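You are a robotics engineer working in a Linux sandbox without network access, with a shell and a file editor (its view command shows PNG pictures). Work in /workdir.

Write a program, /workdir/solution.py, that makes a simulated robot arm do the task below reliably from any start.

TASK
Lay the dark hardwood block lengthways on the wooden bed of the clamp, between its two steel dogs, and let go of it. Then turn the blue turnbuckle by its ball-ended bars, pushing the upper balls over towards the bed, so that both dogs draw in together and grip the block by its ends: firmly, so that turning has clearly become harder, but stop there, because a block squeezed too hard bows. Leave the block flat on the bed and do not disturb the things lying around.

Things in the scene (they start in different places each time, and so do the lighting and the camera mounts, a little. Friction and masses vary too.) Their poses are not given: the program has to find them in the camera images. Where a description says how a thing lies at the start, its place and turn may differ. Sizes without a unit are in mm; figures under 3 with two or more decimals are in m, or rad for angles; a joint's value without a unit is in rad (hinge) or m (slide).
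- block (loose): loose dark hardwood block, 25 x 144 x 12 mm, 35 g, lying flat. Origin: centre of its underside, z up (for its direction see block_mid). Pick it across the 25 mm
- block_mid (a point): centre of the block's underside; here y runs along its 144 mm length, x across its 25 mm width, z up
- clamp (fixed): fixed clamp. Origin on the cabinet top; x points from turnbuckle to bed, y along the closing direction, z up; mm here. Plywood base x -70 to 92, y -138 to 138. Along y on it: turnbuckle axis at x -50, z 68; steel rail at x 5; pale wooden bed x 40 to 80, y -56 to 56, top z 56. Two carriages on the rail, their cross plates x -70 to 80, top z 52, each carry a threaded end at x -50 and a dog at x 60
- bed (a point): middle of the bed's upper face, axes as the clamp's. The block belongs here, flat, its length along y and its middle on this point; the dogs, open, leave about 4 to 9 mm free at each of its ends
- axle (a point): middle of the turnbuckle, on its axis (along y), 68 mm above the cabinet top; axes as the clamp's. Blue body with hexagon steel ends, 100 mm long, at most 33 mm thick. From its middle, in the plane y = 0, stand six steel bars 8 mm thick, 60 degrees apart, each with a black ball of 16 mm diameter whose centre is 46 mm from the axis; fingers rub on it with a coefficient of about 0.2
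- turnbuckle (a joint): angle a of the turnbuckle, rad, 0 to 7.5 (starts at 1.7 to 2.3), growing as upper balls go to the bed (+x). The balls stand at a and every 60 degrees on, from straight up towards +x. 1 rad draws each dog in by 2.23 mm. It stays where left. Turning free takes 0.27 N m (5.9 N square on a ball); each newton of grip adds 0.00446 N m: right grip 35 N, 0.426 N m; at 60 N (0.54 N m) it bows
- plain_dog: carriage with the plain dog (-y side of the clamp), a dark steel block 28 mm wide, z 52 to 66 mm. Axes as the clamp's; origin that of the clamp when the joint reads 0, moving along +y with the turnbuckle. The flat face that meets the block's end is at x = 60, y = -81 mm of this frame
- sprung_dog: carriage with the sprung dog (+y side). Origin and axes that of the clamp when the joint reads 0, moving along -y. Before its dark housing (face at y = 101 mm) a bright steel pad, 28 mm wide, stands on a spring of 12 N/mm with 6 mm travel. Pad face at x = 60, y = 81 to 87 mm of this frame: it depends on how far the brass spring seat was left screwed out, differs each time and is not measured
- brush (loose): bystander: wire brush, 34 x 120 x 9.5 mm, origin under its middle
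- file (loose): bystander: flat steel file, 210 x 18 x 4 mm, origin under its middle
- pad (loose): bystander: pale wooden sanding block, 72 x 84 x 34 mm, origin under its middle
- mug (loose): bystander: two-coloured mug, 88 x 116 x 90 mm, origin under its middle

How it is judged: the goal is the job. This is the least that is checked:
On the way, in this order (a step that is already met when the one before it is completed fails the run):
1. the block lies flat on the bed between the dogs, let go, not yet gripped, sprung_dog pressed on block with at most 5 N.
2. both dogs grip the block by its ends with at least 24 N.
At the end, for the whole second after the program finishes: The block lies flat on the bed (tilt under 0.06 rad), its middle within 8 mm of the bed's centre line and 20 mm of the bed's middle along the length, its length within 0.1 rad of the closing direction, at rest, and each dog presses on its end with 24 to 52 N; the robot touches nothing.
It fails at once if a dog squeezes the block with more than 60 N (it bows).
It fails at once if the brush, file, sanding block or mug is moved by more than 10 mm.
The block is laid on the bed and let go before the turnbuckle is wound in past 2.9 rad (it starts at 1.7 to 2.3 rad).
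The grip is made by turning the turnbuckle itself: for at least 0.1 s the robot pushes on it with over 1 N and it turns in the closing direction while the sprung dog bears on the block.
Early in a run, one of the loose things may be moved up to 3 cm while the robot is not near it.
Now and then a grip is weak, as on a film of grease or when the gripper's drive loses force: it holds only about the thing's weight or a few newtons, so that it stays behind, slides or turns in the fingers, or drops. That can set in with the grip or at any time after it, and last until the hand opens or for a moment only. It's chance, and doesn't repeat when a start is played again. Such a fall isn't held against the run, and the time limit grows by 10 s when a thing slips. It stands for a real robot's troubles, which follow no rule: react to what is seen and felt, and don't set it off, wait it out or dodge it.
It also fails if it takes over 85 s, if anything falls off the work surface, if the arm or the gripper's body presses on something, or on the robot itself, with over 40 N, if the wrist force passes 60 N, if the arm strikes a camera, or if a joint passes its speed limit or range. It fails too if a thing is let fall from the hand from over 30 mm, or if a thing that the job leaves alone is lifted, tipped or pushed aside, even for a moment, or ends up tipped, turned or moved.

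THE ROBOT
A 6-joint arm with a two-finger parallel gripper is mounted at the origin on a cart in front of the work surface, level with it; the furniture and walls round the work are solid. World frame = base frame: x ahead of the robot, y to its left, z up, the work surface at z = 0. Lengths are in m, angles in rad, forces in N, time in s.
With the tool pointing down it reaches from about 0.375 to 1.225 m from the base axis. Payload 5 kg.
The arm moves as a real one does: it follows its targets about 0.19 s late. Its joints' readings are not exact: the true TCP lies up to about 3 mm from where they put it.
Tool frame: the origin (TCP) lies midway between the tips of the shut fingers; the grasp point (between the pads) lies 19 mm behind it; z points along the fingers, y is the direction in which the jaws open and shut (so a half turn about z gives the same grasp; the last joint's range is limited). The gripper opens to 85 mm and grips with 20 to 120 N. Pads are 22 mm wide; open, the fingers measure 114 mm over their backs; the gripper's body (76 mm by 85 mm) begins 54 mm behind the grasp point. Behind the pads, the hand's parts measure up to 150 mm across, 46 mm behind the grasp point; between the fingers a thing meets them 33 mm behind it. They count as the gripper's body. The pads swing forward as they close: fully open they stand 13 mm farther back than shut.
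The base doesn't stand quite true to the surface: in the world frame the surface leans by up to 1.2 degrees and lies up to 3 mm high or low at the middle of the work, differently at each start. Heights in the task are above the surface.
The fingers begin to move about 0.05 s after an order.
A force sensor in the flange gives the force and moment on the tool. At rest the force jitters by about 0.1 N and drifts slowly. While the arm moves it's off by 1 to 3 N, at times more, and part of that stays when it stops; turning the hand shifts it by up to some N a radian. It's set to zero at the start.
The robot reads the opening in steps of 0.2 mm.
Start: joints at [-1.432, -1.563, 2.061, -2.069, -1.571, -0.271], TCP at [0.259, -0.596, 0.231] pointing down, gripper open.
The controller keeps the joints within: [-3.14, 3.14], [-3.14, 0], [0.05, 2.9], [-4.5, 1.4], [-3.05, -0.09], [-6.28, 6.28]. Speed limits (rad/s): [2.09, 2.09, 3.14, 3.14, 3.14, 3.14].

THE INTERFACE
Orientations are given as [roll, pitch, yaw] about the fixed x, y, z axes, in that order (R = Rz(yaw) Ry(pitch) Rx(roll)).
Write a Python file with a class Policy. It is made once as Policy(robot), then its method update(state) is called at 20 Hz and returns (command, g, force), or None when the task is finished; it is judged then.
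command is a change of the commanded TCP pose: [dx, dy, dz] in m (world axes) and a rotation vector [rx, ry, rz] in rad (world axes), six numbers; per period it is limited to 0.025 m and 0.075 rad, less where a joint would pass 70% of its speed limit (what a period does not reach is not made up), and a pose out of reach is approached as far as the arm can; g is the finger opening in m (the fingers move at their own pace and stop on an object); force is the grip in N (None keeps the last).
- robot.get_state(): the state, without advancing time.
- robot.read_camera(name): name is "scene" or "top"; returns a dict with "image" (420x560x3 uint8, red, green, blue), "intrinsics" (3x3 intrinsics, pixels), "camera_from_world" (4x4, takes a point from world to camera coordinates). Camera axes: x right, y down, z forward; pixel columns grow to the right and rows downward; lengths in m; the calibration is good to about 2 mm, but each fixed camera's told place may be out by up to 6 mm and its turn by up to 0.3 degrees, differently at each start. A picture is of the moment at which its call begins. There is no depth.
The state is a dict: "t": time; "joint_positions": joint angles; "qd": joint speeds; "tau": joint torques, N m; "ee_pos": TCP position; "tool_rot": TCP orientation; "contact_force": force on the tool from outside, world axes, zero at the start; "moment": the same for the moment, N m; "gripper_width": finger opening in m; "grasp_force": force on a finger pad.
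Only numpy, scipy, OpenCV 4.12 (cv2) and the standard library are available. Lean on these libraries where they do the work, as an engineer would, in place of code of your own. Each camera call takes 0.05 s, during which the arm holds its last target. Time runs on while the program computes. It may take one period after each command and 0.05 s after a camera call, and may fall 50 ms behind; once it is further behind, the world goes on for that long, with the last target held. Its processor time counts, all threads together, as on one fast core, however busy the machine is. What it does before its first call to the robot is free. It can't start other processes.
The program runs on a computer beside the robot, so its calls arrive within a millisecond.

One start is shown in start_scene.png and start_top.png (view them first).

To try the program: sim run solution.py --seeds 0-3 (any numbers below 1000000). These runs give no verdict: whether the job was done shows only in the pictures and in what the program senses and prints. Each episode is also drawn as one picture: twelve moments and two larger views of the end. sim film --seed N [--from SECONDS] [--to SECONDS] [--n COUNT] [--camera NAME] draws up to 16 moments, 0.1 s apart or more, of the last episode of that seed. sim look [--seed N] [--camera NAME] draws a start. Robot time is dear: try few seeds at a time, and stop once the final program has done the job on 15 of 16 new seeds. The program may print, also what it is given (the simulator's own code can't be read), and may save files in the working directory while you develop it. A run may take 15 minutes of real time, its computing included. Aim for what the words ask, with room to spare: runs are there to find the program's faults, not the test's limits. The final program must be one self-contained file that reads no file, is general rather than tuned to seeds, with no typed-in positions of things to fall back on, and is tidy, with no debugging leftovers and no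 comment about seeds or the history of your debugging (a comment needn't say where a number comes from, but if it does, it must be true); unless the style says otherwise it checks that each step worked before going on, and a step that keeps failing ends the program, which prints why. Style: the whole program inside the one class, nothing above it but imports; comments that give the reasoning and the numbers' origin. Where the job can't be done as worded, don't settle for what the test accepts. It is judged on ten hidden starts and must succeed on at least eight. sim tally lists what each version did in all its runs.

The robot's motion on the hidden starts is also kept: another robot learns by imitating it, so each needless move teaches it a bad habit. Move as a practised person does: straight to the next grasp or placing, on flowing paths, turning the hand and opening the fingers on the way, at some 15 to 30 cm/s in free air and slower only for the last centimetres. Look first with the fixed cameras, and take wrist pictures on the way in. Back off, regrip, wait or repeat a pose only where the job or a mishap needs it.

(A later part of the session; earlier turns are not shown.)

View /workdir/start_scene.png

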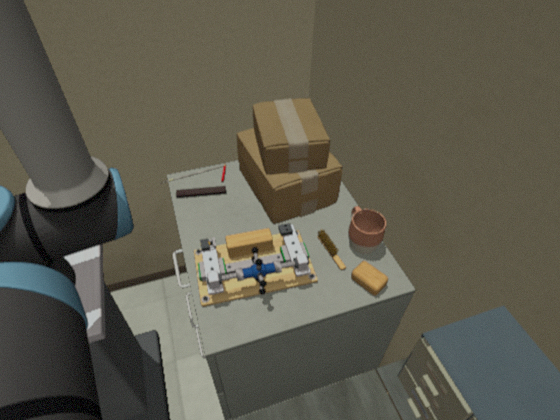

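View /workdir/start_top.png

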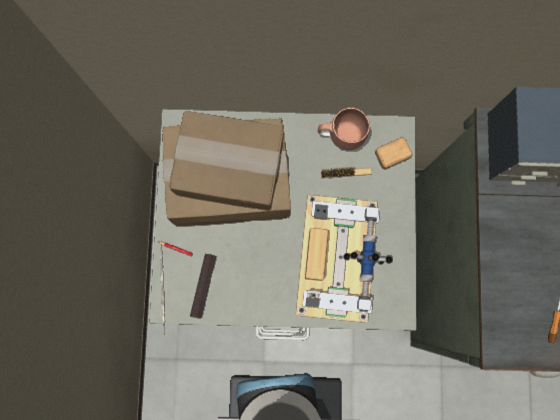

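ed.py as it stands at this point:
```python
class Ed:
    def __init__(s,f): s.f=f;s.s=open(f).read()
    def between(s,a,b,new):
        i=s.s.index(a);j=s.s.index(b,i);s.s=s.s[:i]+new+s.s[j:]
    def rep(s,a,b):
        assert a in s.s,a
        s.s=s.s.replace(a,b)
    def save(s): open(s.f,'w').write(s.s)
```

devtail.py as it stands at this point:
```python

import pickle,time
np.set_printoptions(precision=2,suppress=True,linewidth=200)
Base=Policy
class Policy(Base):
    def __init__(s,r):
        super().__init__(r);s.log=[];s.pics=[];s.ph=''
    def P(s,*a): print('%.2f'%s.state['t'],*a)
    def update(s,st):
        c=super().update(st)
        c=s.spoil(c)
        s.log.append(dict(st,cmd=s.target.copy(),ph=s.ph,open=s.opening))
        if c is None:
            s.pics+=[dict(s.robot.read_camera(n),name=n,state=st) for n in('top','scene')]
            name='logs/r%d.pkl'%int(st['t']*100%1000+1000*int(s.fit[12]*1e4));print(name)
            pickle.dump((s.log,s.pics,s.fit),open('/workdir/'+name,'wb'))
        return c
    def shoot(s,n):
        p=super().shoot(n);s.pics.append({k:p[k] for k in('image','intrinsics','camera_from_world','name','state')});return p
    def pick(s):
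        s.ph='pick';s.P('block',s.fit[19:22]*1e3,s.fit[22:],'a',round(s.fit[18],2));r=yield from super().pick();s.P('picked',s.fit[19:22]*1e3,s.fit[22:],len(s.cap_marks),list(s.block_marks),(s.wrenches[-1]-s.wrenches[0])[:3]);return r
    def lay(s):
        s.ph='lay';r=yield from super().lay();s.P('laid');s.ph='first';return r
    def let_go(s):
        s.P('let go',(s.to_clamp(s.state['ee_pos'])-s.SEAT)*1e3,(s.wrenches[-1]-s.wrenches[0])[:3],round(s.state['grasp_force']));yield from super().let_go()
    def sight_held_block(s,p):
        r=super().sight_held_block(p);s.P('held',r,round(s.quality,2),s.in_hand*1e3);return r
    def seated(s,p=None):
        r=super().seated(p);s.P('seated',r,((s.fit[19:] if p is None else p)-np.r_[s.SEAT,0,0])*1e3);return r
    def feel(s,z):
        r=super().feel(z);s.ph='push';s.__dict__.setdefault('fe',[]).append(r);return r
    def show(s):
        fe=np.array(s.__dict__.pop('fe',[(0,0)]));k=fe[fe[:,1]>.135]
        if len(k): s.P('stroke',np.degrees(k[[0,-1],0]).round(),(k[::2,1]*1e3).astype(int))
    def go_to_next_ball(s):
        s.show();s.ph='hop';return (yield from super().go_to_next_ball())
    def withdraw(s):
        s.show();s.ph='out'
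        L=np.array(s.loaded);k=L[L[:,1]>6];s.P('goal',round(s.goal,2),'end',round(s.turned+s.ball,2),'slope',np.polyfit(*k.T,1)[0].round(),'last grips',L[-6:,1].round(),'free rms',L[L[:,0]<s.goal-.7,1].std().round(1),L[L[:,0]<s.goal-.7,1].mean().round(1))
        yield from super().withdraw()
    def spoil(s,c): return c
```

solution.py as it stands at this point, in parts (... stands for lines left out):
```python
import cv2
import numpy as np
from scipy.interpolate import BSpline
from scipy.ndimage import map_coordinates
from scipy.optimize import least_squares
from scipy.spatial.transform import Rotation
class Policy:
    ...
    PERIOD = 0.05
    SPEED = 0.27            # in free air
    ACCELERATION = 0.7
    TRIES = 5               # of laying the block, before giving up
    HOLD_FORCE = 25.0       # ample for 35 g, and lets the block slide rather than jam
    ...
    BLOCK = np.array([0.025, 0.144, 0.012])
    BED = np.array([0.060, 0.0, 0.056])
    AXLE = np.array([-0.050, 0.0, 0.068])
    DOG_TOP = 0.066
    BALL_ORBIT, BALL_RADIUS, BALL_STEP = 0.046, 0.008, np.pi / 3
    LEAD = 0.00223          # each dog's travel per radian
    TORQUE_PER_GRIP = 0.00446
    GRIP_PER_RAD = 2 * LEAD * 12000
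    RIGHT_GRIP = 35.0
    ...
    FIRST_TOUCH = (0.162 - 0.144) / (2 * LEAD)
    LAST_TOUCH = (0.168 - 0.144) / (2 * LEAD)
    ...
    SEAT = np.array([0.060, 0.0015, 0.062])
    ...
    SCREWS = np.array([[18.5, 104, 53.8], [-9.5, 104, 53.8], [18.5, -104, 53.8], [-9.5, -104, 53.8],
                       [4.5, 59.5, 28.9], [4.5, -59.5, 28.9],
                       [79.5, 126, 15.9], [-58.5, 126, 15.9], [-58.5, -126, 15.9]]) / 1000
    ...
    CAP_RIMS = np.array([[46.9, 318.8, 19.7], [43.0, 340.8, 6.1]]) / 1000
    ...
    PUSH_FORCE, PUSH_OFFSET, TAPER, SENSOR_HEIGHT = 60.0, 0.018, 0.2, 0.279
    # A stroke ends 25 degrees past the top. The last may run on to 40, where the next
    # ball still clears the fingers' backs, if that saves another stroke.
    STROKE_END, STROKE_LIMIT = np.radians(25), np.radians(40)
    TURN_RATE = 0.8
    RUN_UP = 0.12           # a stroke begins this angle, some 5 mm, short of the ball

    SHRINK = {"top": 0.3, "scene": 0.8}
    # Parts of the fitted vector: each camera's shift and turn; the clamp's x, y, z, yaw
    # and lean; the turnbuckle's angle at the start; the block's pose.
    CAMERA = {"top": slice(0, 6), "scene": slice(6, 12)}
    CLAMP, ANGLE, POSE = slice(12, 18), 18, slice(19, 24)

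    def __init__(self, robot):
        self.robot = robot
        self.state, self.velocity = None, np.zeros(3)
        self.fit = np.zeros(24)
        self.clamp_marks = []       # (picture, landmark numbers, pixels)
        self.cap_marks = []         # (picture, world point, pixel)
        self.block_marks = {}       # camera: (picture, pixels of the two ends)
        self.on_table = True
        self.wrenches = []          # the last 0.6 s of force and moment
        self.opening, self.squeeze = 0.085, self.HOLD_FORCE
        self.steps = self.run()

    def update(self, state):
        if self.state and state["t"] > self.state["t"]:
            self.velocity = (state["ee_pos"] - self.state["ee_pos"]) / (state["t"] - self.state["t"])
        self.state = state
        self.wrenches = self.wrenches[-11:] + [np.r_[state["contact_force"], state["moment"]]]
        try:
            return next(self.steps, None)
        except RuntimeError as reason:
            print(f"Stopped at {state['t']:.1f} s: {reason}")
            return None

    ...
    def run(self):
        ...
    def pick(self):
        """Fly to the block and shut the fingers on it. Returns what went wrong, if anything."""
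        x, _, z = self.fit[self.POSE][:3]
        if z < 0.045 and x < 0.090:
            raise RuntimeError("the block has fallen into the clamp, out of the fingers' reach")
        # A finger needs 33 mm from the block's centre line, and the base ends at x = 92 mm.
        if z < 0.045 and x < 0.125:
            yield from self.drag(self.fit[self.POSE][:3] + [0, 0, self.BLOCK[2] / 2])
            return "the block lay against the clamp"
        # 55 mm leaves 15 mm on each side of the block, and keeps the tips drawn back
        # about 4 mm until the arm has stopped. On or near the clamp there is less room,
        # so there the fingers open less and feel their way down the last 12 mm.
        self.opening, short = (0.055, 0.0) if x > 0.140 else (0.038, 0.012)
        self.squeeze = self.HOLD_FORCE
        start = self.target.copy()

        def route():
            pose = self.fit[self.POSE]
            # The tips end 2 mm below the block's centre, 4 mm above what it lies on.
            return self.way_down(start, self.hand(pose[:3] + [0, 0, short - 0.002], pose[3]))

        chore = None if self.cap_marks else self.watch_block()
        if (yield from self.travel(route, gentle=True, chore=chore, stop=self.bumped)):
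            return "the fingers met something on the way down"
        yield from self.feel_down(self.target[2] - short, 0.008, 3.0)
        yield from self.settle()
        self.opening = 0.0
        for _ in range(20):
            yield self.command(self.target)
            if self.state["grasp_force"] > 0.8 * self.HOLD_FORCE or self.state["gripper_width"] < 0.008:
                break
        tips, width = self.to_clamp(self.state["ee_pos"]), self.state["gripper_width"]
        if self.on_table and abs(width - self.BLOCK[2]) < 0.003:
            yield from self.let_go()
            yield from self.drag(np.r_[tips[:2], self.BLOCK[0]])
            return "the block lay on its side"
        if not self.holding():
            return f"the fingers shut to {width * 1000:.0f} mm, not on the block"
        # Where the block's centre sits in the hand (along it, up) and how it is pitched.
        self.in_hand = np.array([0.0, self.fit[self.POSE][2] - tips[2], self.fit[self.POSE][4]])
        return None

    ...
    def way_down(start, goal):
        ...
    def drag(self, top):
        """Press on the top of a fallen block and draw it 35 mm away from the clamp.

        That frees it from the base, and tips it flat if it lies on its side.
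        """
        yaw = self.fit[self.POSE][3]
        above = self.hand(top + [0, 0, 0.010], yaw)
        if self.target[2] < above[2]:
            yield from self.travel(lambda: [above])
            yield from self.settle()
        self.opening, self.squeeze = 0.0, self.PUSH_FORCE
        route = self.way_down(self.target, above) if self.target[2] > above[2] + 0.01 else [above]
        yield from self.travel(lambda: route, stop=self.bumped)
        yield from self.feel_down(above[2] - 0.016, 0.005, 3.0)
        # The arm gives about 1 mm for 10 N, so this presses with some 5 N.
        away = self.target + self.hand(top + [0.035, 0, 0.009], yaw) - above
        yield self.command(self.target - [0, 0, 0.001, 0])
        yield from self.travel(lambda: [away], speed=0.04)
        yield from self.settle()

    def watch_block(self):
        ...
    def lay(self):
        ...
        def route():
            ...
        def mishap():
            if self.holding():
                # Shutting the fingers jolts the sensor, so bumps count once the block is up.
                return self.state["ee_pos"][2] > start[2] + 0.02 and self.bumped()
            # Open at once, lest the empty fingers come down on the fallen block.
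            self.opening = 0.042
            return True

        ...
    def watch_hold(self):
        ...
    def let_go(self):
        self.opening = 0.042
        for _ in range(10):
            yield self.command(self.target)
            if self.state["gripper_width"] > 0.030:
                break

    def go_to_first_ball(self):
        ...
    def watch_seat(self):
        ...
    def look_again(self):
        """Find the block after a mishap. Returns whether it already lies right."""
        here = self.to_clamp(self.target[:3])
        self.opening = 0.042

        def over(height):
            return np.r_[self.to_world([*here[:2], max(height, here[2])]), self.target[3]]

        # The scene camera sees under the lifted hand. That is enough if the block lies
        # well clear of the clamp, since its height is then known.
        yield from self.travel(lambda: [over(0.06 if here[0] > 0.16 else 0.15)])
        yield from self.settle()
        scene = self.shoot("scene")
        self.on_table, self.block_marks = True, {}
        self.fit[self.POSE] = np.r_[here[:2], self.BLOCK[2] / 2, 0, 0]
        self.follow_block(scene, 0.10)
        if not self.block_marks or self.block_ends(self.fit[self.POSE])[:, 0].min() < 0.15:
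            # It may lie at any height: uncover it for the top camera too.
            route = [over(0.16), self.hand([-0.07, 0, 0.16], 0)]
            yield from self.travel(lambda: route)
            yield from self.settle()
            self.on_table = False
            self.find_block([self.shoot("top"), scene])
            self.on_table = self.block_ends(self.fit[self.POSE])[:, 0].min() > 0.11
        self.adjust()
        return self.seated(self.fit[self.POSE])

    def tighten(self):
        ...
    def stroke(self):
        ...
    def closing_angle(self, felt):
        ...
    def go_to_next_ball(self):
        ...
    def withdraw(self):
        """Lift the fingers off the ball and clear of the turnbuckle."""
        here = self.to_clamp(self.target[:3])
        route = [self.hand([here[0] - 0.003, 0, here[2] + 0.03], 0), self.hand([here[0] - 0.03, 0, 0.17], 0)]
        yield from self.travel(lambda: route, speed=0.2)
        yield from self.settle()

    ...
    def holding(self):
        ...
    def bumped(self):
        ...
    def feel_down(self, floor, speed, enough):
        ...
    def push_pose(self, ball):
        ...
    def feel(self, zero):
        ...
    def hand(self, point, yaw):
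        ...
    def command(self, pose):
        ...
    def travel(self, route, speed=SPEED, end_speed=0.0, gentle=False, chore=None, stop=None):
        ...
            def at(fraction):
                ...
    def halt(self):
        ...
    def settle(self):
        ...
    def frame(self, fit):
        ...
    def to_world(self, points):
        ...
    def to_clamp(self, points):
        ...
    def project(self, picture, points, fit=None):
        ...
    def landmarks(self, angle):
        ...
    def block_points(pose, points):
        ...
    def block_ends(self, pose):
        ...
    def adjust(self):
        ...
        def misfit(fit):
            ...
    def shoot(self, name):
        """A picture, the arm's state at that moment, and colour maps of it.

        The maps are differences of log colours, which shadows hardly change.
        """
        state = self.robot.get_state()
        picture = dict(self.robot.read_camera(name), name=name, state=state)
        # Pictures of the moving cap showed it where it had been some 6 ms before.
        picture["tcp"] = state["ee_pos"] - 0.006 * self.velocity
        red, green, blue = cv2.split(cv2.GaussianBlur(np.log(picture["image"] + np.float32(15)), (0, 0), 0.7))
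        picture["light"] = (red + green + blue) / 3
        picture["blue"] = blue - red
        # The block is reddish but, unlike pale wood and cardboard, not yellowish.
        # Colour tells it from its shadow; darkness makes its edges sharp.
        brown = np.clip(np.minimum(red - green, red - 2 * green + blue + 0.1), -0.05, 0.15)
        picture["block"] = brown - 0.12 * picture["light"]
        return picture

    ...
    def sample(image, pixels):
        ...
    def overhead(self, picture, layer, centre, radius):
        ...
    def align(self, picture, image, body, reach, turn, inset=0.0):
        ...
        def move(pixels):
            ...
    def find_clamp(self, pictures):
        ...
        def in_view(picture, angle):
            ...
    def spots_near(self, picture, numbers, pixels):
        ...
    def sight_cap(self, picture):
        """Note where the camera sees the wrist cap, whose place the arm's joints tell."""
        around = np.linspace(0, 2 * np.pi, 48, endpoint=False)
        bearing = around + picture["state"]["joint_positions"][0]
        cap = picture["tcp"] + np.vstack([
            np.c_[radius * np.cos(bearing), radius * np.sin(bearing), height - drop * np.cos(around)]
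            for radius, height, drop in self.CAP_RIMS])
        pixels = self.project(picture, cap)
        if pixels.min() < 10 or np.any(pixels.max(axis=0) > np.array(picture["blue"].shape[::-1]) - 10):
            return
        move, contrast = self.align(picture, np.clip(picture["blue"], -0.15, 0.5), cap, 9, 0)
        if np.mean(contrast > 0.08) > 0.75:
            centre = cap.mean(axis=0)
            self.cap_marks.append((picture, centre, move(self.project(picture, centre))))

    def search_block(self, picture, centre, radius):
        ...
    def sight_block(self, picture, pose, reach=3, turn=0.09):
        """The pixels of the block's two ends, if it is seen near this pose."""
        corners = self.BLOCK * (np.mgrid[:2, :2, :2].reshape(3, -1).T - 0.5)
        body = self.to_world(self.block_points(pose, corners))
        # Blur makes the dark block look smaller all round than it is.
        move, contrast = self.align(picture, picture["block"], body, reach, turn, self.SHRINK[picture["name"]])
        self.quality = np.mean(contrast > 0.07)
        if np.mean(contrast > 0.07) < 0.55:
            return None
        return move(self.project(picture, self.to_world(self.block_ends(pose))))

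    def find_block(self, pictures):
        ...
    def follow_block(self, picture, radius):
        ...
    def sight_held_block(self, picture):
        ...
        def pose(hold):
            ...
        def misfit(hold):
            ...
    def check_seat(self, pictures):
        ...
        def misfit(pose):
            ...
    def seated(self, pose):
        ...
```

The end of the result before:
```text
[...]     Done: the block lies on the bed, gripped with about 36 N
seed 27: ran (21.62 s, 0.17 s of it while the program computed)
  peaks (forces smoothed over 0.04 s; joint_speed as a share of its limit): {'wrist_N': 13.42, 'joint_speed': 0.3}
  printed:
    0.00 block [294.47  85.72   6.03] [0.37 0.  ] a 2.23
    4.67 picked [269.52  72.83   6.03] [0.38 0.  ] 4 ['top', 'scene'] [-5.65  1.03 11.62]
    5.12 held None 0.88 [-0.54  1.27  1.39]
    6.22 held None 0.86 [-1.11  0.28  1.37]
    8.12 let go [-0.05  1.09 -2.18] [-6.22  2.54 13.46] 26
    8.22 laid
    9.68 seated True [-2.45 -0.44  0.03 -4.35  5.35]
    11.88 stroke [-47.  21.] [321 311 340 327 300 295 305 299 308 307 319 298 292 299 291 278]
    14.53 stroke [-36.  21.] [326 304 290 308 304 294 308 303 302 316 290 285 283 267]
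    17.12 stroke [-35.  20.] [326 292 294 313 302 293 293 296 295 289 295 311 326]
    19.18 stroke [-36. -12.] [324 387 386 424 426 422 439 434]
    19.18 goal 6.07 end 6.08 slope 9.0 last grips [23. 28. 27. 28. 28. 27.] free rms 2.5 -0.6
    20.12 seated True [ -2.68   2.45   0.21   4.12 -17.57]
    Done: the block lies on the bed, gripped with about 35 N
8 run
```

```bash
cd /workdir; cat > grip.py <<'E'
import pickle,numpy as np,glob,os
from solution import Policy
from scipy.optimize import least_squares
np.set_printoptions(precision=1,suppress=True,linewidth=200)
runs=[]
for f in sorted(glob.glob('logs/r*.pkl'),key=os.path.getmtime)[-19:]:
    log,pics,fit=pickle.load(open(f,'rb'));p=Policy(None);p.fit=fit
    W=np.array([np.r_[l['contact_force'],l['moment']] for l in log]);ph=[l['ph'] for l in log]
    st=[i for i in range(1,len(log)) if ph[i]=='push' and ph[i-1]!='push']
    if not st: continue
    S=[];turned=None
    for k,i0 in enumerate(st):
        n=0;rows=[]
        for i in range(i0,len(log)):
            if ph[i]!='push' and ph[i-3]!='push':break
            p.state=log[i]
            if not n: z=W[i-8:i-1].mean(0)
            b,t=p.feel(z)
            if t>.135: n+=1;rows.append((b,t))
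        r=np.array(rows);w=np.gradient(r[:,0])*20
        turned=np.round((fit[18]-r[0,0])/(np.pi/3))*np.pi/3 if turned is None else turned+np.pi/3
        S.append(np.c_[r,w,r[:,0]+turned,np.full(len(r),k)][2:])
    runs.append((f,np.vstack(S)))
A=np.vstack([s[(s[:,3]<4.0)&(s[:,2]>.2)] for f,s in runs])
c=np.linalg.lstsq(np.c_[np.ones(len(A)),A[:,0],A[:,2]-.8],A[:,1],rcond=None)[0];print('tau0, per rad, per rad/s',c*1e3)
for lo in range(-50,30,10):
    k=A[(np.degrees(A[:,0])//10*10==lo)&(A[:,2]>.65)];print(lo,len(k),np.round(k[:,1].mean()*1e3) if len(k) else 0,end=' | ')
print()
for f,s in runs:
    end=s[:,3].max();s=s[s[:,2]>.2];K=s[:,4].astype(int);n=K.max()+1;lev=.046*np.sin(s[:,0])-.008
    def res(x): return np.r_[(x[0]+c[1]*s[:,0]+c[2]*(s[:,2]-.8)+x[2:2+n][K]*lev+x[2+n:][K]+.239*np.maximum(0,s[:,3]-x[1])-s[:,1])/.007,x[2:2+n]/.3,x[2+n:]/.003]
    x=least_squares(res,np.r_[.29,end-.6,np.zeros(2*n)],loss='soft_l1').x
    print(f,'free %.3f touch %.2f end %.2f (ball %3.0f) grip %.1f'%(x[0],x[1],end,np.degrees(s[-1,0]),(end-x[1])*53.5))
E
python3 grip.py
```

```text
tau0, per rad, per rad/s [290.5 -18.1  32.2]
-50 5 325.0 | -40 44 301.0 | -30 175 296.0 | -20 164 295.0 | -10 105 294.0 | 0 150 287.0 | 10 149 287.0 | 20 1 274.0 | 
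logs/r4741726.pkl free 0.287 touch 4.12 end 4.81 (ball  34) grip 36.8
logs/r5236886.pkl free 0.292 touch 4.66 end 5.36 (ball   5) grip 37.4
logs/r5146163.pkl free 0.293 touch 5.35 end 6.03 (ball -15) grip 36.5
logs/r5207888.pkl free 0.289 touch 4.66 end 5.32 (ball   4) grip 35.3
logs/r5122908.pkl free 0.292 touch 5.10 end 5.79 (ball  30) grip 36.8
logs/r4897899.pkl free 0.285 touch 5.02 end 5.70 (ball  25) grip 36.3
logs/r5099663.pkl free 0.291 touch 4.14 end 4.84 (ball  36) grip 37.7
logs/r5115803.pkl free 0.292 touch 4.38 end 5.06 (ball -12) grip 36.4
logs/r5045718.pkl free 0.293 touch 4.46 end 5.21 (ball  -3) grip 40.1
logs/r5205813.pkl free 0.293 touch 4.60 end 5.25 (ball  -0) grip 34.9
logs/r5118958.pkl free 0.288 touch 5.14 end 5.83 (ball  32) grip 36.5
logs/r4849158.pkl free 0.287 touch 5.34 end 6.00 (ball -17) grip 35.3
logs/r5117822.pkl free 0.291 touch 4.27 end 4.96 (ball -17) grip 36.8
logs/r5303657.pkl free 0.292 touch 4.09 end 4.76 (ball  31) grip 35.8
logs/r5177877.pkl free 0.290 touch 4.73 end 5.42 (ball   9) grip 37.0
logs/r5026719.pkl free 0.290 touch 4.21 end 4.87 (ball  39) grip 35.1
logs/r5287012.pkl free 0.294 touch 5.39 end 6.08 (ball -13) grip 36.8
logs/r4755108.pkl free 0.290 touch 5.17 end 5.86 (ball  35) grip 36.5
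logs/r5118828.pkl free 0.291 touch 4.64 end 5.33 (ball   4) grip 36.9
```

```bash
cd /workdir; python3 - <<'E'
from ed import Ed
e=Ed('solution.py')
e.between("        if self.state and state","        self.state = state\n","")
e.rep("        self.state, self.velocity = None, np.zeros(3)\n","")
e.between("        # Pictures of the moving cap","        red, green","")
e.rep('picture["tcp"]','picture["state"]["ee_pos"]')
e.rep('''        self.quality = np.mean(contrast > 0.07)
''','')
e.rep('''    SHRINK = {"top": 0.3, "scene": 0.8}
''','''    # Blur makes the dark block look smaller all round, by these pixels in trial pictures.
    SHRINK = {"top": 0.3, "scene": 0.8}

''')
e.rep("        # Blur makes the dark block look smaller all round than it is.\n","")
e.rep('''        here = self.to_clamp(self.target[:3])
        self.opening = 0.042

''','''        if self.opening == 0 and self.state["gripper_width"] > 0.002:
            yield from self.let_go()
        here = self.to_clamp(self.target[:3])

''')
e.rep('''        yield from self.settle()
        scene =''','''        self.opening = 0.042
        yield from self.settle()
        scene =''')
e.save()
e=Ed('devtail.py');e.rep("r,round(s.quality,2),","");e.save()
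E
cat solution.py
```

```text
import cv2
import numpy as np
from scipy.interpolate import BSpline
from scipy.ndimage import map_coordinates
from scipy.optimize import least_squares
from scipy.spatial.transform import Rotation


class Policy:
    """Lay the block on the clamp's bed, then wind the turnbuckle until it grips.

    Seeing: the told camera poses put things up to 1 cm out, more than the room between
    the dogs. So one least-squares fit ties together the clamp's screws, the block's ends
    and the blue cap on the robot's own wrist, and corrects both cameras on the way in.
    Turning: the shut fingers push one ball after another over the top. A stroke made
    while the dogs are still free shows what free turning feels like; the torque above
    that tells how hard the dogs grip.

    The job is one generator, run(), that yields a command per period. Units are m, rad,
    N and s. "Clamp frame" is the task's. A block pose is (x, y, z, yaw, pitch) of the
    block's centre in that frame; a hand pose is (x, y, z, yaw) in the world frame.
    """

    PERIOD = 0.05
    SPEED = 0.27            # in free air
    ACCELERATION = 0.7
    TRIES = 5               # of laying the block, before giving up
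    HOLD_FORCE = 25.0       # ample for 35 g, and lets the block slide rather than jam

    # From the task's description.
    BLOCK = np.array([0.025, 0.144, 0.012])
    BED = np.array([0.060, 0.0, 0.056])
    AXLE = np.array([-0.050, 0.0, 0.068])
    DOG_TOP = 0.066
    BALL_ORBIT, BALL_RADIUS, BALL_STEP = 0.046, 0.008, np.pi / 3
    LEAD = 0.00223          # each dog's travel per radian
    TORQUE_PER_GRIP = 0.00446
    GRIP_PER_RAD = 2 * LEAD * 12000
    RIGHT_GRIP = 35.0
    # The dogs' faces stand 162 to 168 mm apart at angle 0, so they meet the block here.
    FIRST_TOUCH = (0.162 - 0.144) / (2 * LEAD)
    LAST_TOUCH = (0.168 - 0.144) / (2 * LEAD)
    # The pad stands 0 to 6 mm farther out than the plain dog, so on average the middle
    # of the gap lies 1.5 mm towards the pad.
    SEAT = np.array([0.060, 0.0015, 0.062])

    # Dark screw heads in the clamp frame at angle 0, measured in pictures from both
    # cameras: four on the carriages (they move with the dogs), two on the rail, and the
    # three on the base that both cameras see.
    SCREWS = np.array([[18.5, 104, 53.8], [-9.5, 104, 53.8], [18.5, -104, 53.8], [-9.5, -104, 53.8],
                       [4.5, 59.5, 28.9], [4.5, -59.5, 28.9],
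                       [79.5, 126, 15.9], [-58.5, 126, 15.9], [-58.5, -126, 15.9]]) / 1000
    # The wrist cap's lower and upper rims as (radius, height above the TCP, drop on the
    # side away from the base), fitted to pictures and to touches on the bed.
    CAP_RIMS = np.array([[46.9, 318.8, 19.7], [43.0, 340.8, 6.1]]) / 1000

    # Measured in trial pushes with the fingers shut at 60 N: a ball's centre is 18 mm
    # ahead of the TCP, plus 0.2 of the depth of the tips below it (the fingers taper),
    # and the force sensor is 279 mm above the TCP.
    PUSH_FORCE, PUSH_OFFSET, TAPER, SENSOR_HEIGHT = 60.0, 0.018, 0.2, 0.279
    # A stroke ends 25 degrees past the top. The last may run on to 40, where the next
    # ball still clears the fingers' backs, if that saves another stroke.
    STROKE_END, STROKE_LIMIT = np.radians(25), np.radians(40)
    TURN_RATE = 0.8
    RUN_UP = 0.12           # a stroke begins this angle, some 5 mm, short of the ball

    # Blur makes the dark block look smaller all round, by these pixels in trial pictures.
    SHRINK = {"top": 0.3, "scene": 0.8}

    # Parts of the fitted vector: each camera's shift and turn; the clamp's x, y, z, yaw
    # and lean; the turnbuckle's angle at the start; the block's pose.
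    CAMERA = {"top": slice(0, 6), "scene": slice(6, 12)}
    CLAMP, ANGLE, POSE = slice(12, 18), 18, slice(19, 24)

    def __init__(self, robot):
        self.robot = robot
        self.fit = np.zeros(24)
        self.clamp_marks = []       # (picture, landmark numbers, pixels)
        self.cap_marks = []         # (picture, world point, pixel)
        self.block_marks = {}       # camera: (picture, pixels of the two ends)
        self.on_table = True
        self.wrenches = []          # the last 0.6 s of force and moment
        self.opening, self.squeeze = 0.085, self.HOLD_FORCE
        self.steps = self.run()

    def update(self, state):
        self.state = state
        self.wrenches = self.wrenches[-11:] + [np.r_[state["contact_force"], state["moment"]]]
        try:
            return next(self.steps, None)
        except RuntimeError as reason:
            print(f"Stopped at {state['t']:.1f} s: {reason}")
            return None

    # ------------------------------------------------------------------ the job

    def run(self):
        self.target = np.r_[self.state["ee_pos"], self.state["tool_rot"][2]]
        pictures = [self.shoot("top"), self.shoot("scene")]
        self.find_clamp(pictures)
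        self.find_block(pictures)
        placed = False
        for _ in range(self.TRIES):
            trouble = None
            if not placed and not self.holding():
                trouble = yield from self.pick()
            if not placed and not trouble:
                trouble = yield from self.lay()
            if not trouble:
                trouble = yield from self.go_to_first_ball()
            if not trouble:
                break
            print(f"{self.state['t']:.1f} s: {trouble}")
            placed = not self.holding() and (yield from self.look_again())
        else:
            raise RuntimeError(f"could not lay the block in {self.TRIES} tries")
        grip = yield from self.tighten()
        yield from self.withdraw()
        if not self.check_seat([self.shoot("top"), self.shoot("scene")]):
            raise RuntimeError("the dogs grip, but the block is not seen flat between them")
        print(f"Done: the block lies on the bed, gripped with about {grip:.0f} N")

    def pick(self):
        """Fly to the block and shut the fingers on it. Returns what went wrong, if anything."""
        x, _, z = self.fit[self.POSE][:3]
        if z < 0.045 and x < 0.090:
            raise RuntimeError("the block has fallen into the clamp, out of the fingers' reach")
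        # A finger needs 33 mm from the block's centre line, and the base ends at x = 92 mm.
        if z < 0.045 and x < 0.125:
            yield from self.drag(self.fit[self.POSE][:3] + [0, 0, self.BLOCK[2] / 2])
            return "the block lay against the clamp"
        # 55 mm leaves 15 mm on each side of the block, and keeps the tips drawn back
        # about 4 mm until the arm has stopped. On or near the clamp there is less room,
        # so there the fingers open less and feel their way down the last 12 mm.
        self.opening, short = (0.055, 0.0) if x > 0.140 else (0.038, 0.012)
        self.squeeze = self.HOLD_FORCE
        start = self.target.copy()

        def route():
            pose = self.fit[self.POSE]
            # The tips end 2 mm below the block's centre, 4 mm above what it lies on.
            return self.way_down(start, self.hand(pose[:3] + [0, 0, short - 0.002], pose[3]))

        chore = None if self.cap_marks else self.watch_block()
        if (yield from self.travel(route, gentle=True, chore=chore, stop=self.bumped)):
            return "the fingers met something on the way down"
        yield from self.feel_down(self.target[2] - short, 0.008, 3.0)
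        yield from self.settle()
        self.opening = 0.0
        for _ in range(20):
            yield self.command(self.target)
            if self.state["grasp_force"] > 0.8 * self.HOLD_FORCE or self.state["gripper_width"] < 0.008:
                break
        tips, width = self.to_clamp(self.state["ee_pos"]), self.state["gripper_width"]
        if self.on_table and abs(width - self.BLOCK[2]) < 0.003:
            yield from self.let_go()
            yield from self.drag(np.r_[tips[:2], self.BLOCK[0]])
            return "the block lay on its side"
        if not self.holding():
            return f"the fingers shut to {width * 1000:.0f} mm, not on the block"
        # Where the block's centre sits in the hand (along it, up) and how it is pitched.
        self.in_hand = np.array([0.0, self.fit[self.POSE][2] - tips[2], self.fit[self.POSE][4]])
        return None

    @staticmethod
    def way_down(start, goal):
        """The corners of a path that comes down on the goal from above."""
        over = np.r_[goal[:2], max(goal[2] + 0.04, min(0.115, start[2])), goal[3]]
        way = np.linalg.norm((over - start)[:2])
        if way < 0.1:
            return [over, goal]
        # Stay above the balls (122 mm high) until 12 cm from the goal.
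        near = over + (start - over) * min(0.12 / way, 0.5)
        near[2] = max(over[2], min(0.16, start[2]))
        return [near, over, goal]

    def drag(self, top):
        """Press on the top of a fallen block and draw it 35 mm away from the clamp.

        That frees it from the base, and tips it flat if it lies on its side.
        """
        yaw = self.fit[self.POSE][3]
        above = self.hand(top + [0, 0, 0.010], yaw)
        if self.target[2] < above[2]:
            yield from self.travel(lambda: [above])
            yield from self.settle()
        self.opening, self.squeeze = 0.0, self.PUSH_FORCE
        route = self.way_down(self.target, above) if self.target[2] > above[2] + 0.01 else [above]
        yield from self.travel(lambda: route, stop=self.bumped)
        yield from self.feel_down(above[2] - 0.016, 0.005, 3.0)
        # The arm gives about 1 mm for 10 N, so this presses with some 5 N.
        away = self.target + self.hand(top + [0.035, 0, 0.009], yaw) - above
        yield self.command(self.target - [0, 0, 0.001, 0])
        yield from self.travel(lambda: [away], speed=0.04)
        yield from self.settle()

    def watch_block(self):
        """Look again on the way in: the cap comes into view, and the block may be moved.

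        It can still be moved with the hand 15 cm off, so the last look is from some 6 cm.
        """
        for distance, name in ((0.36, "top"), (0.16, "scene"), (0.16, "top"), (0.045, "scene")):
            while self.left > distance:
                yield
            picture = self.shoot(name)
            if name == "scene" or self.left > 0.25:     # later the wrist hides it from above
                self.follow_block(picture, 0.045)
            self.sight_cap(picture)
            self.adjust()
            yield

    def lay(self):
        """Carry the block over the bed, lower it until it touches, and let go."""
        start = self.target.copy()

        def route():
            along, up, pitch = self.in_hand
            goal = self.hand(self.SEAT - [0, along, up], 0)
            # Stop 2 mm short of the first touch; a pitched block meets the bed's end first.
            goal[2] += 0.002 + 0.056 * abs(np.tan(pitch))
            # Carry it low, so that a slip does little harm: 25 mm above the dogs.
            height = max(goal[2] + 0.033, start[2] + 0.02)
            # Boxes stand beyond the block. Until it nears the bed, its far end is kept
            # 8 mm nearer to the robot than it lay.
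            inner = min(goal[0], start[0] - 0.008 - self.BLOCK[1] / 2 * (1 - abs(np.cos(start[3]))))
            bend = [np.r_[inner, 0.3 * start[1] + 0.7 * goal[1], height, goal[3]]]
            return [np.r_[start[:2], height, start[3]], *(bend if abs(goal[1] - start[1]) > 0.06 else []),
                    np.r_[goal[:2], height, goal[3]], goal + [0, 0, 0.012, 0], goal]

        def mishap():
            if self.holding():
                # Shutting the fingers jolts the sensor, so bumps count once the block is up.
                return self.state["ee_pos"][2] > start[2] + 0.02 and self.bumped()
            # Open at once, lest the empty fingers come down on the fallen block.
            self.opening = 0.042
            return True

        if (yield from self.travel(route, speed=0.22, end_speed=0.005, gentle=True,
                                   chore=self.watch_hold(), stop=mishap)):
            return "the block met something on the way" if self.holding() else "the block slipped out"
        # A weak grip lets the block slide at about 2 N, so the touch is light; but a pitched
        # block needs some newtons to swivel flat between the pads.
        floor = self.hand(self.SEAT, 0)[2] - self.in_hand[1] - 0.004
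        yield from self.feel_down(floor, 0.004, 1.5 if abs(self.in_hand[2]) < 0.05 else 8.0)
        yield from self.let_go()
        return None

    def watch_hold(self):
        """See how the block sits in the fingers, once lifted and again just short of the bed."""
        lifted = self.state["ee_pos"][2] + 0.025
        while self.state["ee_pos"][2] < lifted and self.left > 0.08:
            yield
        if self.left > 0.08:
            self.sight_held_block(self.shoot("scene"))
        while self.left > 0.035:
            yield
        self.sight_held_block(self.shoot("scene"))

    def let_go(self):
        self.opening = 0.042
        for _ in range(10):
            yield self.command(self.target)
            if self.state["gripper_width"] > 0.030:
                break

    def go_to_first_ball(self):
        """Rise, shut the fingers and drop in behind the top ball, checking the block on the way."""
        # Take the ball that stands between 55 degrees before the top and 5 past it;
        # farther on, the next ball would be in the fingers' way.
        self.ball = (self.fit[self.ANGLE] + np.radians(55)) % self.BALL_STEP - np.radians(55)
        entry = self.push_pose(self.ball - self.RUN_UP)
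        height = self.hand(self.AXLE + [0, 0, 0.078], 0)[2]      # balls reach 54 mm above the axle
        route = [np.r_[self.target[:2], height, self.target[3]], np.r_[entry[:2], height, entry[3]], entry]
        self.astray = False
        yield from self.travel(lambda: route, speed=0.2, end_speed=0.03, chore=self.watch_seat(),
                               stop=lambda: self.astray)
        return "the block is not flat between the dogs" if self.astray else None

    def watch_seat(self):
        """Each camera sees the laid block at a different moment of the hand's way."""
        while self.to_clamp(self.state["ee_pos"])[2] < self.DOG_TOP + 0.012:
            yield
        self.opening, self.squeeze = 0.0, self.PUSH_FORCE
        pictures = [self.shoot("scene")]
        while self.left > 0.02:
            yield
        pictures.append(self.shoot("top"))
        self.astray = not self.check_seat(pictures)

    def look_again(self):
        """Find the block after a mishap. Returns whether it already lies right."""
        if self.opening == 0 and self.state["gripper_width"] > 0.002:
            yield from self.let_go()
        here = self.to_clamp(self.target[:3])

        def over(height):
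            return np.r_[self.to_world([*here[:2], max(height, here[2])]), self.target[3]]

        # The scene camera sees under the lifted hand. That is enough if the block lies
< truncated lines 300-585 >
...se - before]     # a slight pull that holds the block until it is sighted
            for picture, numbers, pixels in self.clamp_marks:
                spread = np.where(numbers < len(self.SCREWS), 0.25, 0.6)[:, None]
                parts.append((self.project(picture, marks[numbers], fit) - pixels) / spread)
            for picture, point, pixel in self.cap_marks:
                parts.append((self.project(picture, point, fit) - pixel) / 0.4)
            for picture, pixels in self.block_marks.values():
                parts.append((self.project(picture, ends, fit) - pixels) / 0.4)
            return np.concatenate([part.ravel() for part in parts])

        self.fit = least_squares(misfit, self.fit, loss="soft_l1", f_scale=2.0, x_scale="jac",
                                 ftol=1e-3, max_nfev=10).x

    # ------------------------------------------------------------------ seeing

    def shoot(self, name):
        """A picture, the arm's state at that moment, and colour maps of it.

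        The maps are differences of log colours, which shadows hardly change.
        """
        state = self.robot.get_state()
        picture = dict(self.robot.read_camera(name), name=name, state=state)
        red, green, blue = cv2.split(cv2.GaussianBlur(np.log(picture["image"] + np.float32(15)), (0, 0), 0.7))
        picture["light"] = (red + green + blue) / 3
        picture["blue"] = blue - red
        # The block is reddish but, unlike pale wood and cardboard, not yellowish.
        # Colour tells it from its shadow; darkness makes its edges sharp.
        brown = np.clip(np.minimum(red - green, red - 2 * green + blue + 0.1), -0.05, 0.15)
        picture["block"] = brown - 0.12 * picture["light"]
        return picture

    @staticmethod
    def sample(image, pixels):
        return map_coordinates(image, [pixels[..., 1], pixels[..., 0]], order=1, mode="nearest")

    def overhead(self, picture, layer, centre, radius):
        """A map redrawn on the level plane through a world point, 4 mm a cell, and the cells' places."""
        steps = np.arange(-radius, radius, 0.004)
        places = centre + np.stack([*np.meshgrid(steps, steps), np.zeros((len(steps),) * 2)], axis=-1)
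        return cv2.remap(picture[layer], self.project(picture, places).astype(np.float32), None,
                         cv2.INTER_LINEAR), places

    def align(self, picture, image, body, reach, turn, inset=0.0):
        """Slide (by up to reach pixels) and turn a convex body's outline onto the edges of
        an image in which it is bright. Returns the move as a function of pixels, and the
        contrast at 64 points round the outline."""
        hull = cv2.convexHull(self.project(picture, body).astype(np.float32))[:, 0] @ [1, 1j]
        sides = np.roll(hull, -1) - hull
        along = np.r_[0, np.abs(sides).cumsum()]
        stations = (np.arange(64) + 0.5) / 64 * along[-1]
        side = np.searchsorted(along, stations) - 1
        heading = sides[side] / np.abs(sides[side])
        rim = hull[side] + heading * (stations - along[side])
        middle = rim.mean()
        shift, angle, step, angle_step = 0j, 0.0, 1.0, 0.03
        count, angle_count = int(reach), int(np.ceil(turn / angle_step))
        for _ in range(3):
            grid = np.arange(-count, count + 1) * step
            shifts = (shift + grid[:, None] + 1j * grid).ravel()
            angles = angle + np.arange(-angle_count, angle_count + 1) * angle_step
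            probes = rim - middle + 1j * (inset + np.array([[1.2], [-1.2]])) * heading    # just inside, just outside
            probes = middle + shifts[:, None, None, None] + np.exp(1j * angles)[:, None, None] * probes
            flat = probes.astype(np.complex64).reshape(-1, 128, 1).view(np.float32)
            values = cv2.remap(image, flat, None, cv2.INTER_LINEAR).reshape(probes.shape)
            contrast = values[:, :, 0] - values[:, :, 1]
            i, j = np.unravel_index(contrast.sum(axis=-1).argmax(), contrast.shape[:2])
            shift, angle = shifts[i], angles[j]
            step, angle_step, count, angle_count = step / 3, angle_step / 3, 3, min(angle_count, 3)

        def move(pixels):
            moved = middle + shift + np.exp(1j * angle) * (pixels @ [1, 1j] - middle)
            return np.stack([moved.real, moved.imag], axis=-1)

        return move, contrast[i, j]

    def find_clamp(self, pictures):
        """Find the blue body, then the pattern of screws round it, then the balls."""
        # Both cameras agree on blue only at the axle's height. Search the arm's reach ahead.
        views = [self.overhead(p, "blue", np.array([0.8, 0, self.AXLE[2]]), 0.5) for p in pictures]
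        blue = cv2.GaussianBlur(sum(np.maximum(view, 0) for view, _ in views), (0, 0), 4)
        axle = views[0][1][np.unravel_index(blue.argmax(), blue.shape)]
        screws = np.arange(len(self.SCREWS))
        self.fit[self.ANGLE] = 2.0      # the middle of the told range
        for picture in pictures:
            for layer, size in (("screws", 0.8), ("balls", 2.1)):
                picture[layer] = (cv2.GaussianBlur(picture["light"], (0, 0), 2.2 * size)
                                  - cv2.GaussianBlur(picture["light"], (0, 0), size))
            spots = np.clip(cv2.dilate(picture["screws"], np.ones((3, 3))), 0, 0.12)
            shifts = np.mgrid[-14:15, -14:15].reshape(2, -1).T
            best = (-np.inf,)
            for yaw in np.arange(-np.pi, np.pi, 0.025):
                turn = Rotation.from_euler("z", yaw)
                pixels = self.project(picture, axle + turn.apply(self.landmarks(2.0)[screws] - self.AXLE))
                cells = np.clip(np.rint(pixels + shifts[:, None]).astype(int), 0, np.array(spots.shape[::-1]) - 1)
                score = spots[cells[..., 1], cells[..., 0]].sum(axis=1)
                score += 0.3 * picture["screws"][cells[..., 1], cells[..., 0]].clip(0, 0.2).sum(axis=1)
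                if score.max() > best[0]:
                    best = score.max(), yaw, turn, pixels + shifts[score.argmax()]
            _, yaw, turn, pixels = best
            self.fit[self.CLAMP] = np.r_[axle - turn.apply(self.AXLE), yaw, 0, 0]
            self.clamp_marks.append(self.spots_near(picture, screws, pixels))
        self.adjust()
        self.adjust()

        def in_view(picture, angle):
            """The screws, and the balls on the camera's side of the axle."""
            marks = self.to_world(self.landmarks(angle))
            eye = np.linalg.inv(picture["camera_from_world"])[:3, 3]
            hub = self.to_world(self.AXLE)
            facing = (marks - hub) @ (eye - hub) > -0.01
            facing[screws] = True
            return np.flatnonzero(facing), self.project(picture, marks[facing])

        # The balls repeat every 60 degrees, and the told range lies within one such step.
        angles = np.arange(1.55, 2.45, 0.02)
        darkness = [sum(self.sample(p["balls"], in_view(p, a)[1][len(screws):]).mean() for p in pictures)
                    for a in angles]
        self.fit[self.ANGLE] = angles[np.argmax(darkness)]
        self.clamp_marks = [self.spots_near(p, *in_view(p, self.fit[self.ANGLE])) for p in pictures]
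        self.adjust()
        marks = self.to_world(self.landmarks(self.fit[self.ANGLE]))
        for picture, numbers, pixels in self.clamp_marks:
            if np.sum(np.linalg.norm(self.project(picture, marks[numbers]) - pixels, axis=1) < 1) < 6:
                raise RuntimeError(f"the clamp was not found in the {picture['name']} camera")

    def spots_near(self, picture, numbers, pixels):
        """The dark spots within 2.5 pixels of where landmarks are expected."""
        offsets = np.mgrid[-2.5:2.6:0.125, -2.5:2.6:0.125].reshape(2, -1).T
        found = {}
        for number, pixel in zip(numbers, pixels):
            layer = picture["screws" if number < len(self.SCREWS) else "balls"]
            values = self.sample(layer, pixel + offsets)
            peak = offsets[values.argmax()]
            if values.max() > 0.02 and np.abs(peak).max() < 2.4:
                core = np.maximum(values - 0.6 * values.max(), 0) * (np.linalg.norm(offsets - peak, axis=1) < 2)
                found[number] = pixel + core @ offsets / core.sum()
        return picture, np.array(list(found), int), np.reshape(list(found.values()), (-1, 2))

    def sight_cap(self, picture):
        """Note where the camera sees the wrist cap, whose place the arm's joints tell."""
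        around = np.linspace(0, 2 * np.pi, 48, endpoint=False)
        bearing = around + picture["state"]["joint_positions"][0]
        cap = picture["state"]["ee_pos"] + np.vstack([
            np.c_[radius * np.cos(bearing), radius * np.sin(bearing), height - drop * np.cos(around)]
            for radius, height, drop in self.CAP_RIMS])
        pixels = self.project(picture, cap)
        if pixels.min() < 10 or np.any(pixels.max(axis=0) > np.array(picture["blue"].shape[::-1]) - 10):
            return
        move, contrast = self.align(picture, np.clip(picture["blue"], -0.15, 0.5), cap, 9, 0)
        if np.mean(contrast > 0.08) > 0.75:
            centre = cap.mean(axis=0)
            self.cap_marks.append((picture, centre, move(self.project(picture, centre))))

    def search_block(self, picture, centre, radius):
        """The rough pose of the best block-sized brown bar on the plane through a clamp-frame point."""
        view, places = self.overhead(picture, "block", self.to_world(centre), radius + 0.09)
        size = len(view)
        best = (-np.inf,)
        for heading in np.arange(0, np.pi, np.pi / 36):
            # Turn the view so that a bar of this heading runs along the rows. It has to
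            # stand out from both its sides in each third of its length, and from its ends.
            turn = cv2.getRotationMatrix2D((size / 2, size / 2), np.degrees(heading), 1)
            turned = cv2.warpAffine(view, turn, (size, size), borderMode=cv2.BORDER_REPLICATE)
            third, spot = cv2.blur(turned, (11, 3)), cv2.blur(turned, (3, 5))
            ridge = third - np.maximum(np.roll(third, 7, axis=0), np.roll(third, -7, axis=0))
            ends = sum(np.roll(spot, way * 16, axis=1) - np.roll(spot, way * 20, axis=1) for way in (-1, 1))
            thirds = [np.roll(ridge, cells, axis=1) for cells in (-12, 0, 12)]
            score = np.min(thirds, axis=0) + 0.2 * sum(thirds) + 0.2 * ends
            _, peak, _, cell = cv2.minMaxLoc(score[22:-22, 22:-22])
            column, row = np.rint(cv2.invertAffineTransform(turn) @ np.r_[np.add(cell, 22), 1]).astype(int)
            best = max(best, (peak, heading, *np.clip([row, column], 0, size - 1)))
        _, heading, row, column = best
        yaw = (heading - self.fit[self.CLAMP][3]) % np.pi - np.pi / 2
        return np.r_[self.to_clamp(places[row, column])[:2], centre[2], yaw, 0]

    def sight_block(self, picture, pose, reach=3, turn=0.09):
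        """The pixels of the block's two ends, if it is seen near this pose."""
        corners = self.BLOCK * (np.mgrid[:2, :2, :2].reshape(3, -1).T - 0.5)
        body = self.to_world(self.block_points(pose, corners))
        move, contrast = self.align(picture, picture["block"], body, reach, turn, self.SHRINK[picture["name"]])
        if np.mean(contrast > 0.07) < 0.55:
            return None
        return move(self.project(picture, self.to_world(self.block_ends(pose))))

    def find_block(self, pictures):
        """Search the whole work surface from above, then fix the block with both cameras."""
        top, scene = pictures
        pose = self.search_block(top, np.array([0, 0, 0.006 if self.on_table else 0.03]), 0.45)
        poses = [pose, self.search_block(scene, pose[:3], 0.05)]
        poses[1][3] += np.pi * np.rint((pose[3] - poses[1][3]) / np.pi)
        self.fit[self.POSE] = pose
        for _ in range(1 if self.on_table else 2):
            sightings = [(p, self.sight_block(p, guess)) for p, guess in zip(pictures, poses)]
            self.block_marks = {p["name"]: (p, ends) for p, ends in sightings if ends is not None}
            if not self.block_marks:
                raise RuntimeError("the block is not to be seen")
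            self.adjust()
            poses = [self.fit[self.POSE]] * 2

    def follow_block(self, picture, radius):
        """Sight the block anew; if it has been moved, forget the older sightings."""
        known = self.fit[self.POSE].copy()
        pose = self.search_block(picture, known[:3], radius)
        pose[3] += np.pi * np.rint((known[3] - pose[3]) / np.pi)
        ends = self.sight_block(picture, pose)
        if ends is None:
            return
        if np.abs(ends - self.project(picture, self.to_world(self.block_ends(known)))).max() > 1.5:
            self.block_marks = {}
            self.fit[self.POSE] = pose
        self.block_marks[picture["name"]] = picture, ends

    def sight_held_block(self, picture):
        """Update how the block sits in the fingers: a weak grip lets it slide or pitch."""
        tips = self.to_clamp(picture["state"]["ee_pos"])
        yaw = (picture["state"]["tool_rot"][2] - self.fit[self.CLAMP][3]) % np.pi - np.pi / 2

        def pose(hold):
            return np.r_[tips + [-hold[0] * np.sin(yaw), hold[0] * np.cos(yaw), hold[1]], yaw, hold[2]]

        ends = self.sight_block(picture, pose(self.in_hand), 5, 0.45)
        if ends is None:
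            return

        def misfit(hold):
            seen = self.project(picture, self.to_world(self.block_ends(pose(hold))))
            return np.r_[(seen - ends).ravel() / 0.4, (hold - self.in_hand) / [0.01, 0.01, 0.3]]

        # One sighting scatters by a millimetre or two, more than the pose at the grasp did.
        # So a small change is only averaged in, while a large one is a slip and taken whole.
        change = least_squares(misfit, self.in_hand, x_scale="jac").x - self.in_hand
        self.in_hand = self.in_hand + change * np.where(np.abs(change) > [0.005, 0.004, 0.04], 1.0, 0.3)

    def check_seat(self, pictures):
        """Measure the laid block with both cameras and say whether it is seated."""
        guess = np.r_[self.SEAT, 0, 0]
        sightings = [(p, self.sight_block(p, guess, 6, 0.15)) for p in pictures]
        sightings = [(p, ends) for p, ends in sightings if ends is not None]
        if not sightings:
            return False

        def misfit(pose):
            ends = self.to_world(self.block_ends(pose))
            return np.concatenate([(self.project(p, ends) - seen).ravel() / 0.4 for p, seen in sightings]
                                  + [(pose - guess) / [0.02, 0.02, 0.003, 0.2, 0.04]])

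        return self.seated(least_squares(misfit, guess, x_scale="jac").x)

    def seated(self, pose):
        """Flat on the bed, square, and with both ends between the dogs.

        An end caught on a dog would stand 10 mm high, a pitch of 0.07 rad or more.
        """
        return np.all(np.abs(pose - np.r_[self.SEAT, 0, 0]) < [0.006, 0.009, 0.004, 0.07, 0.045])
```

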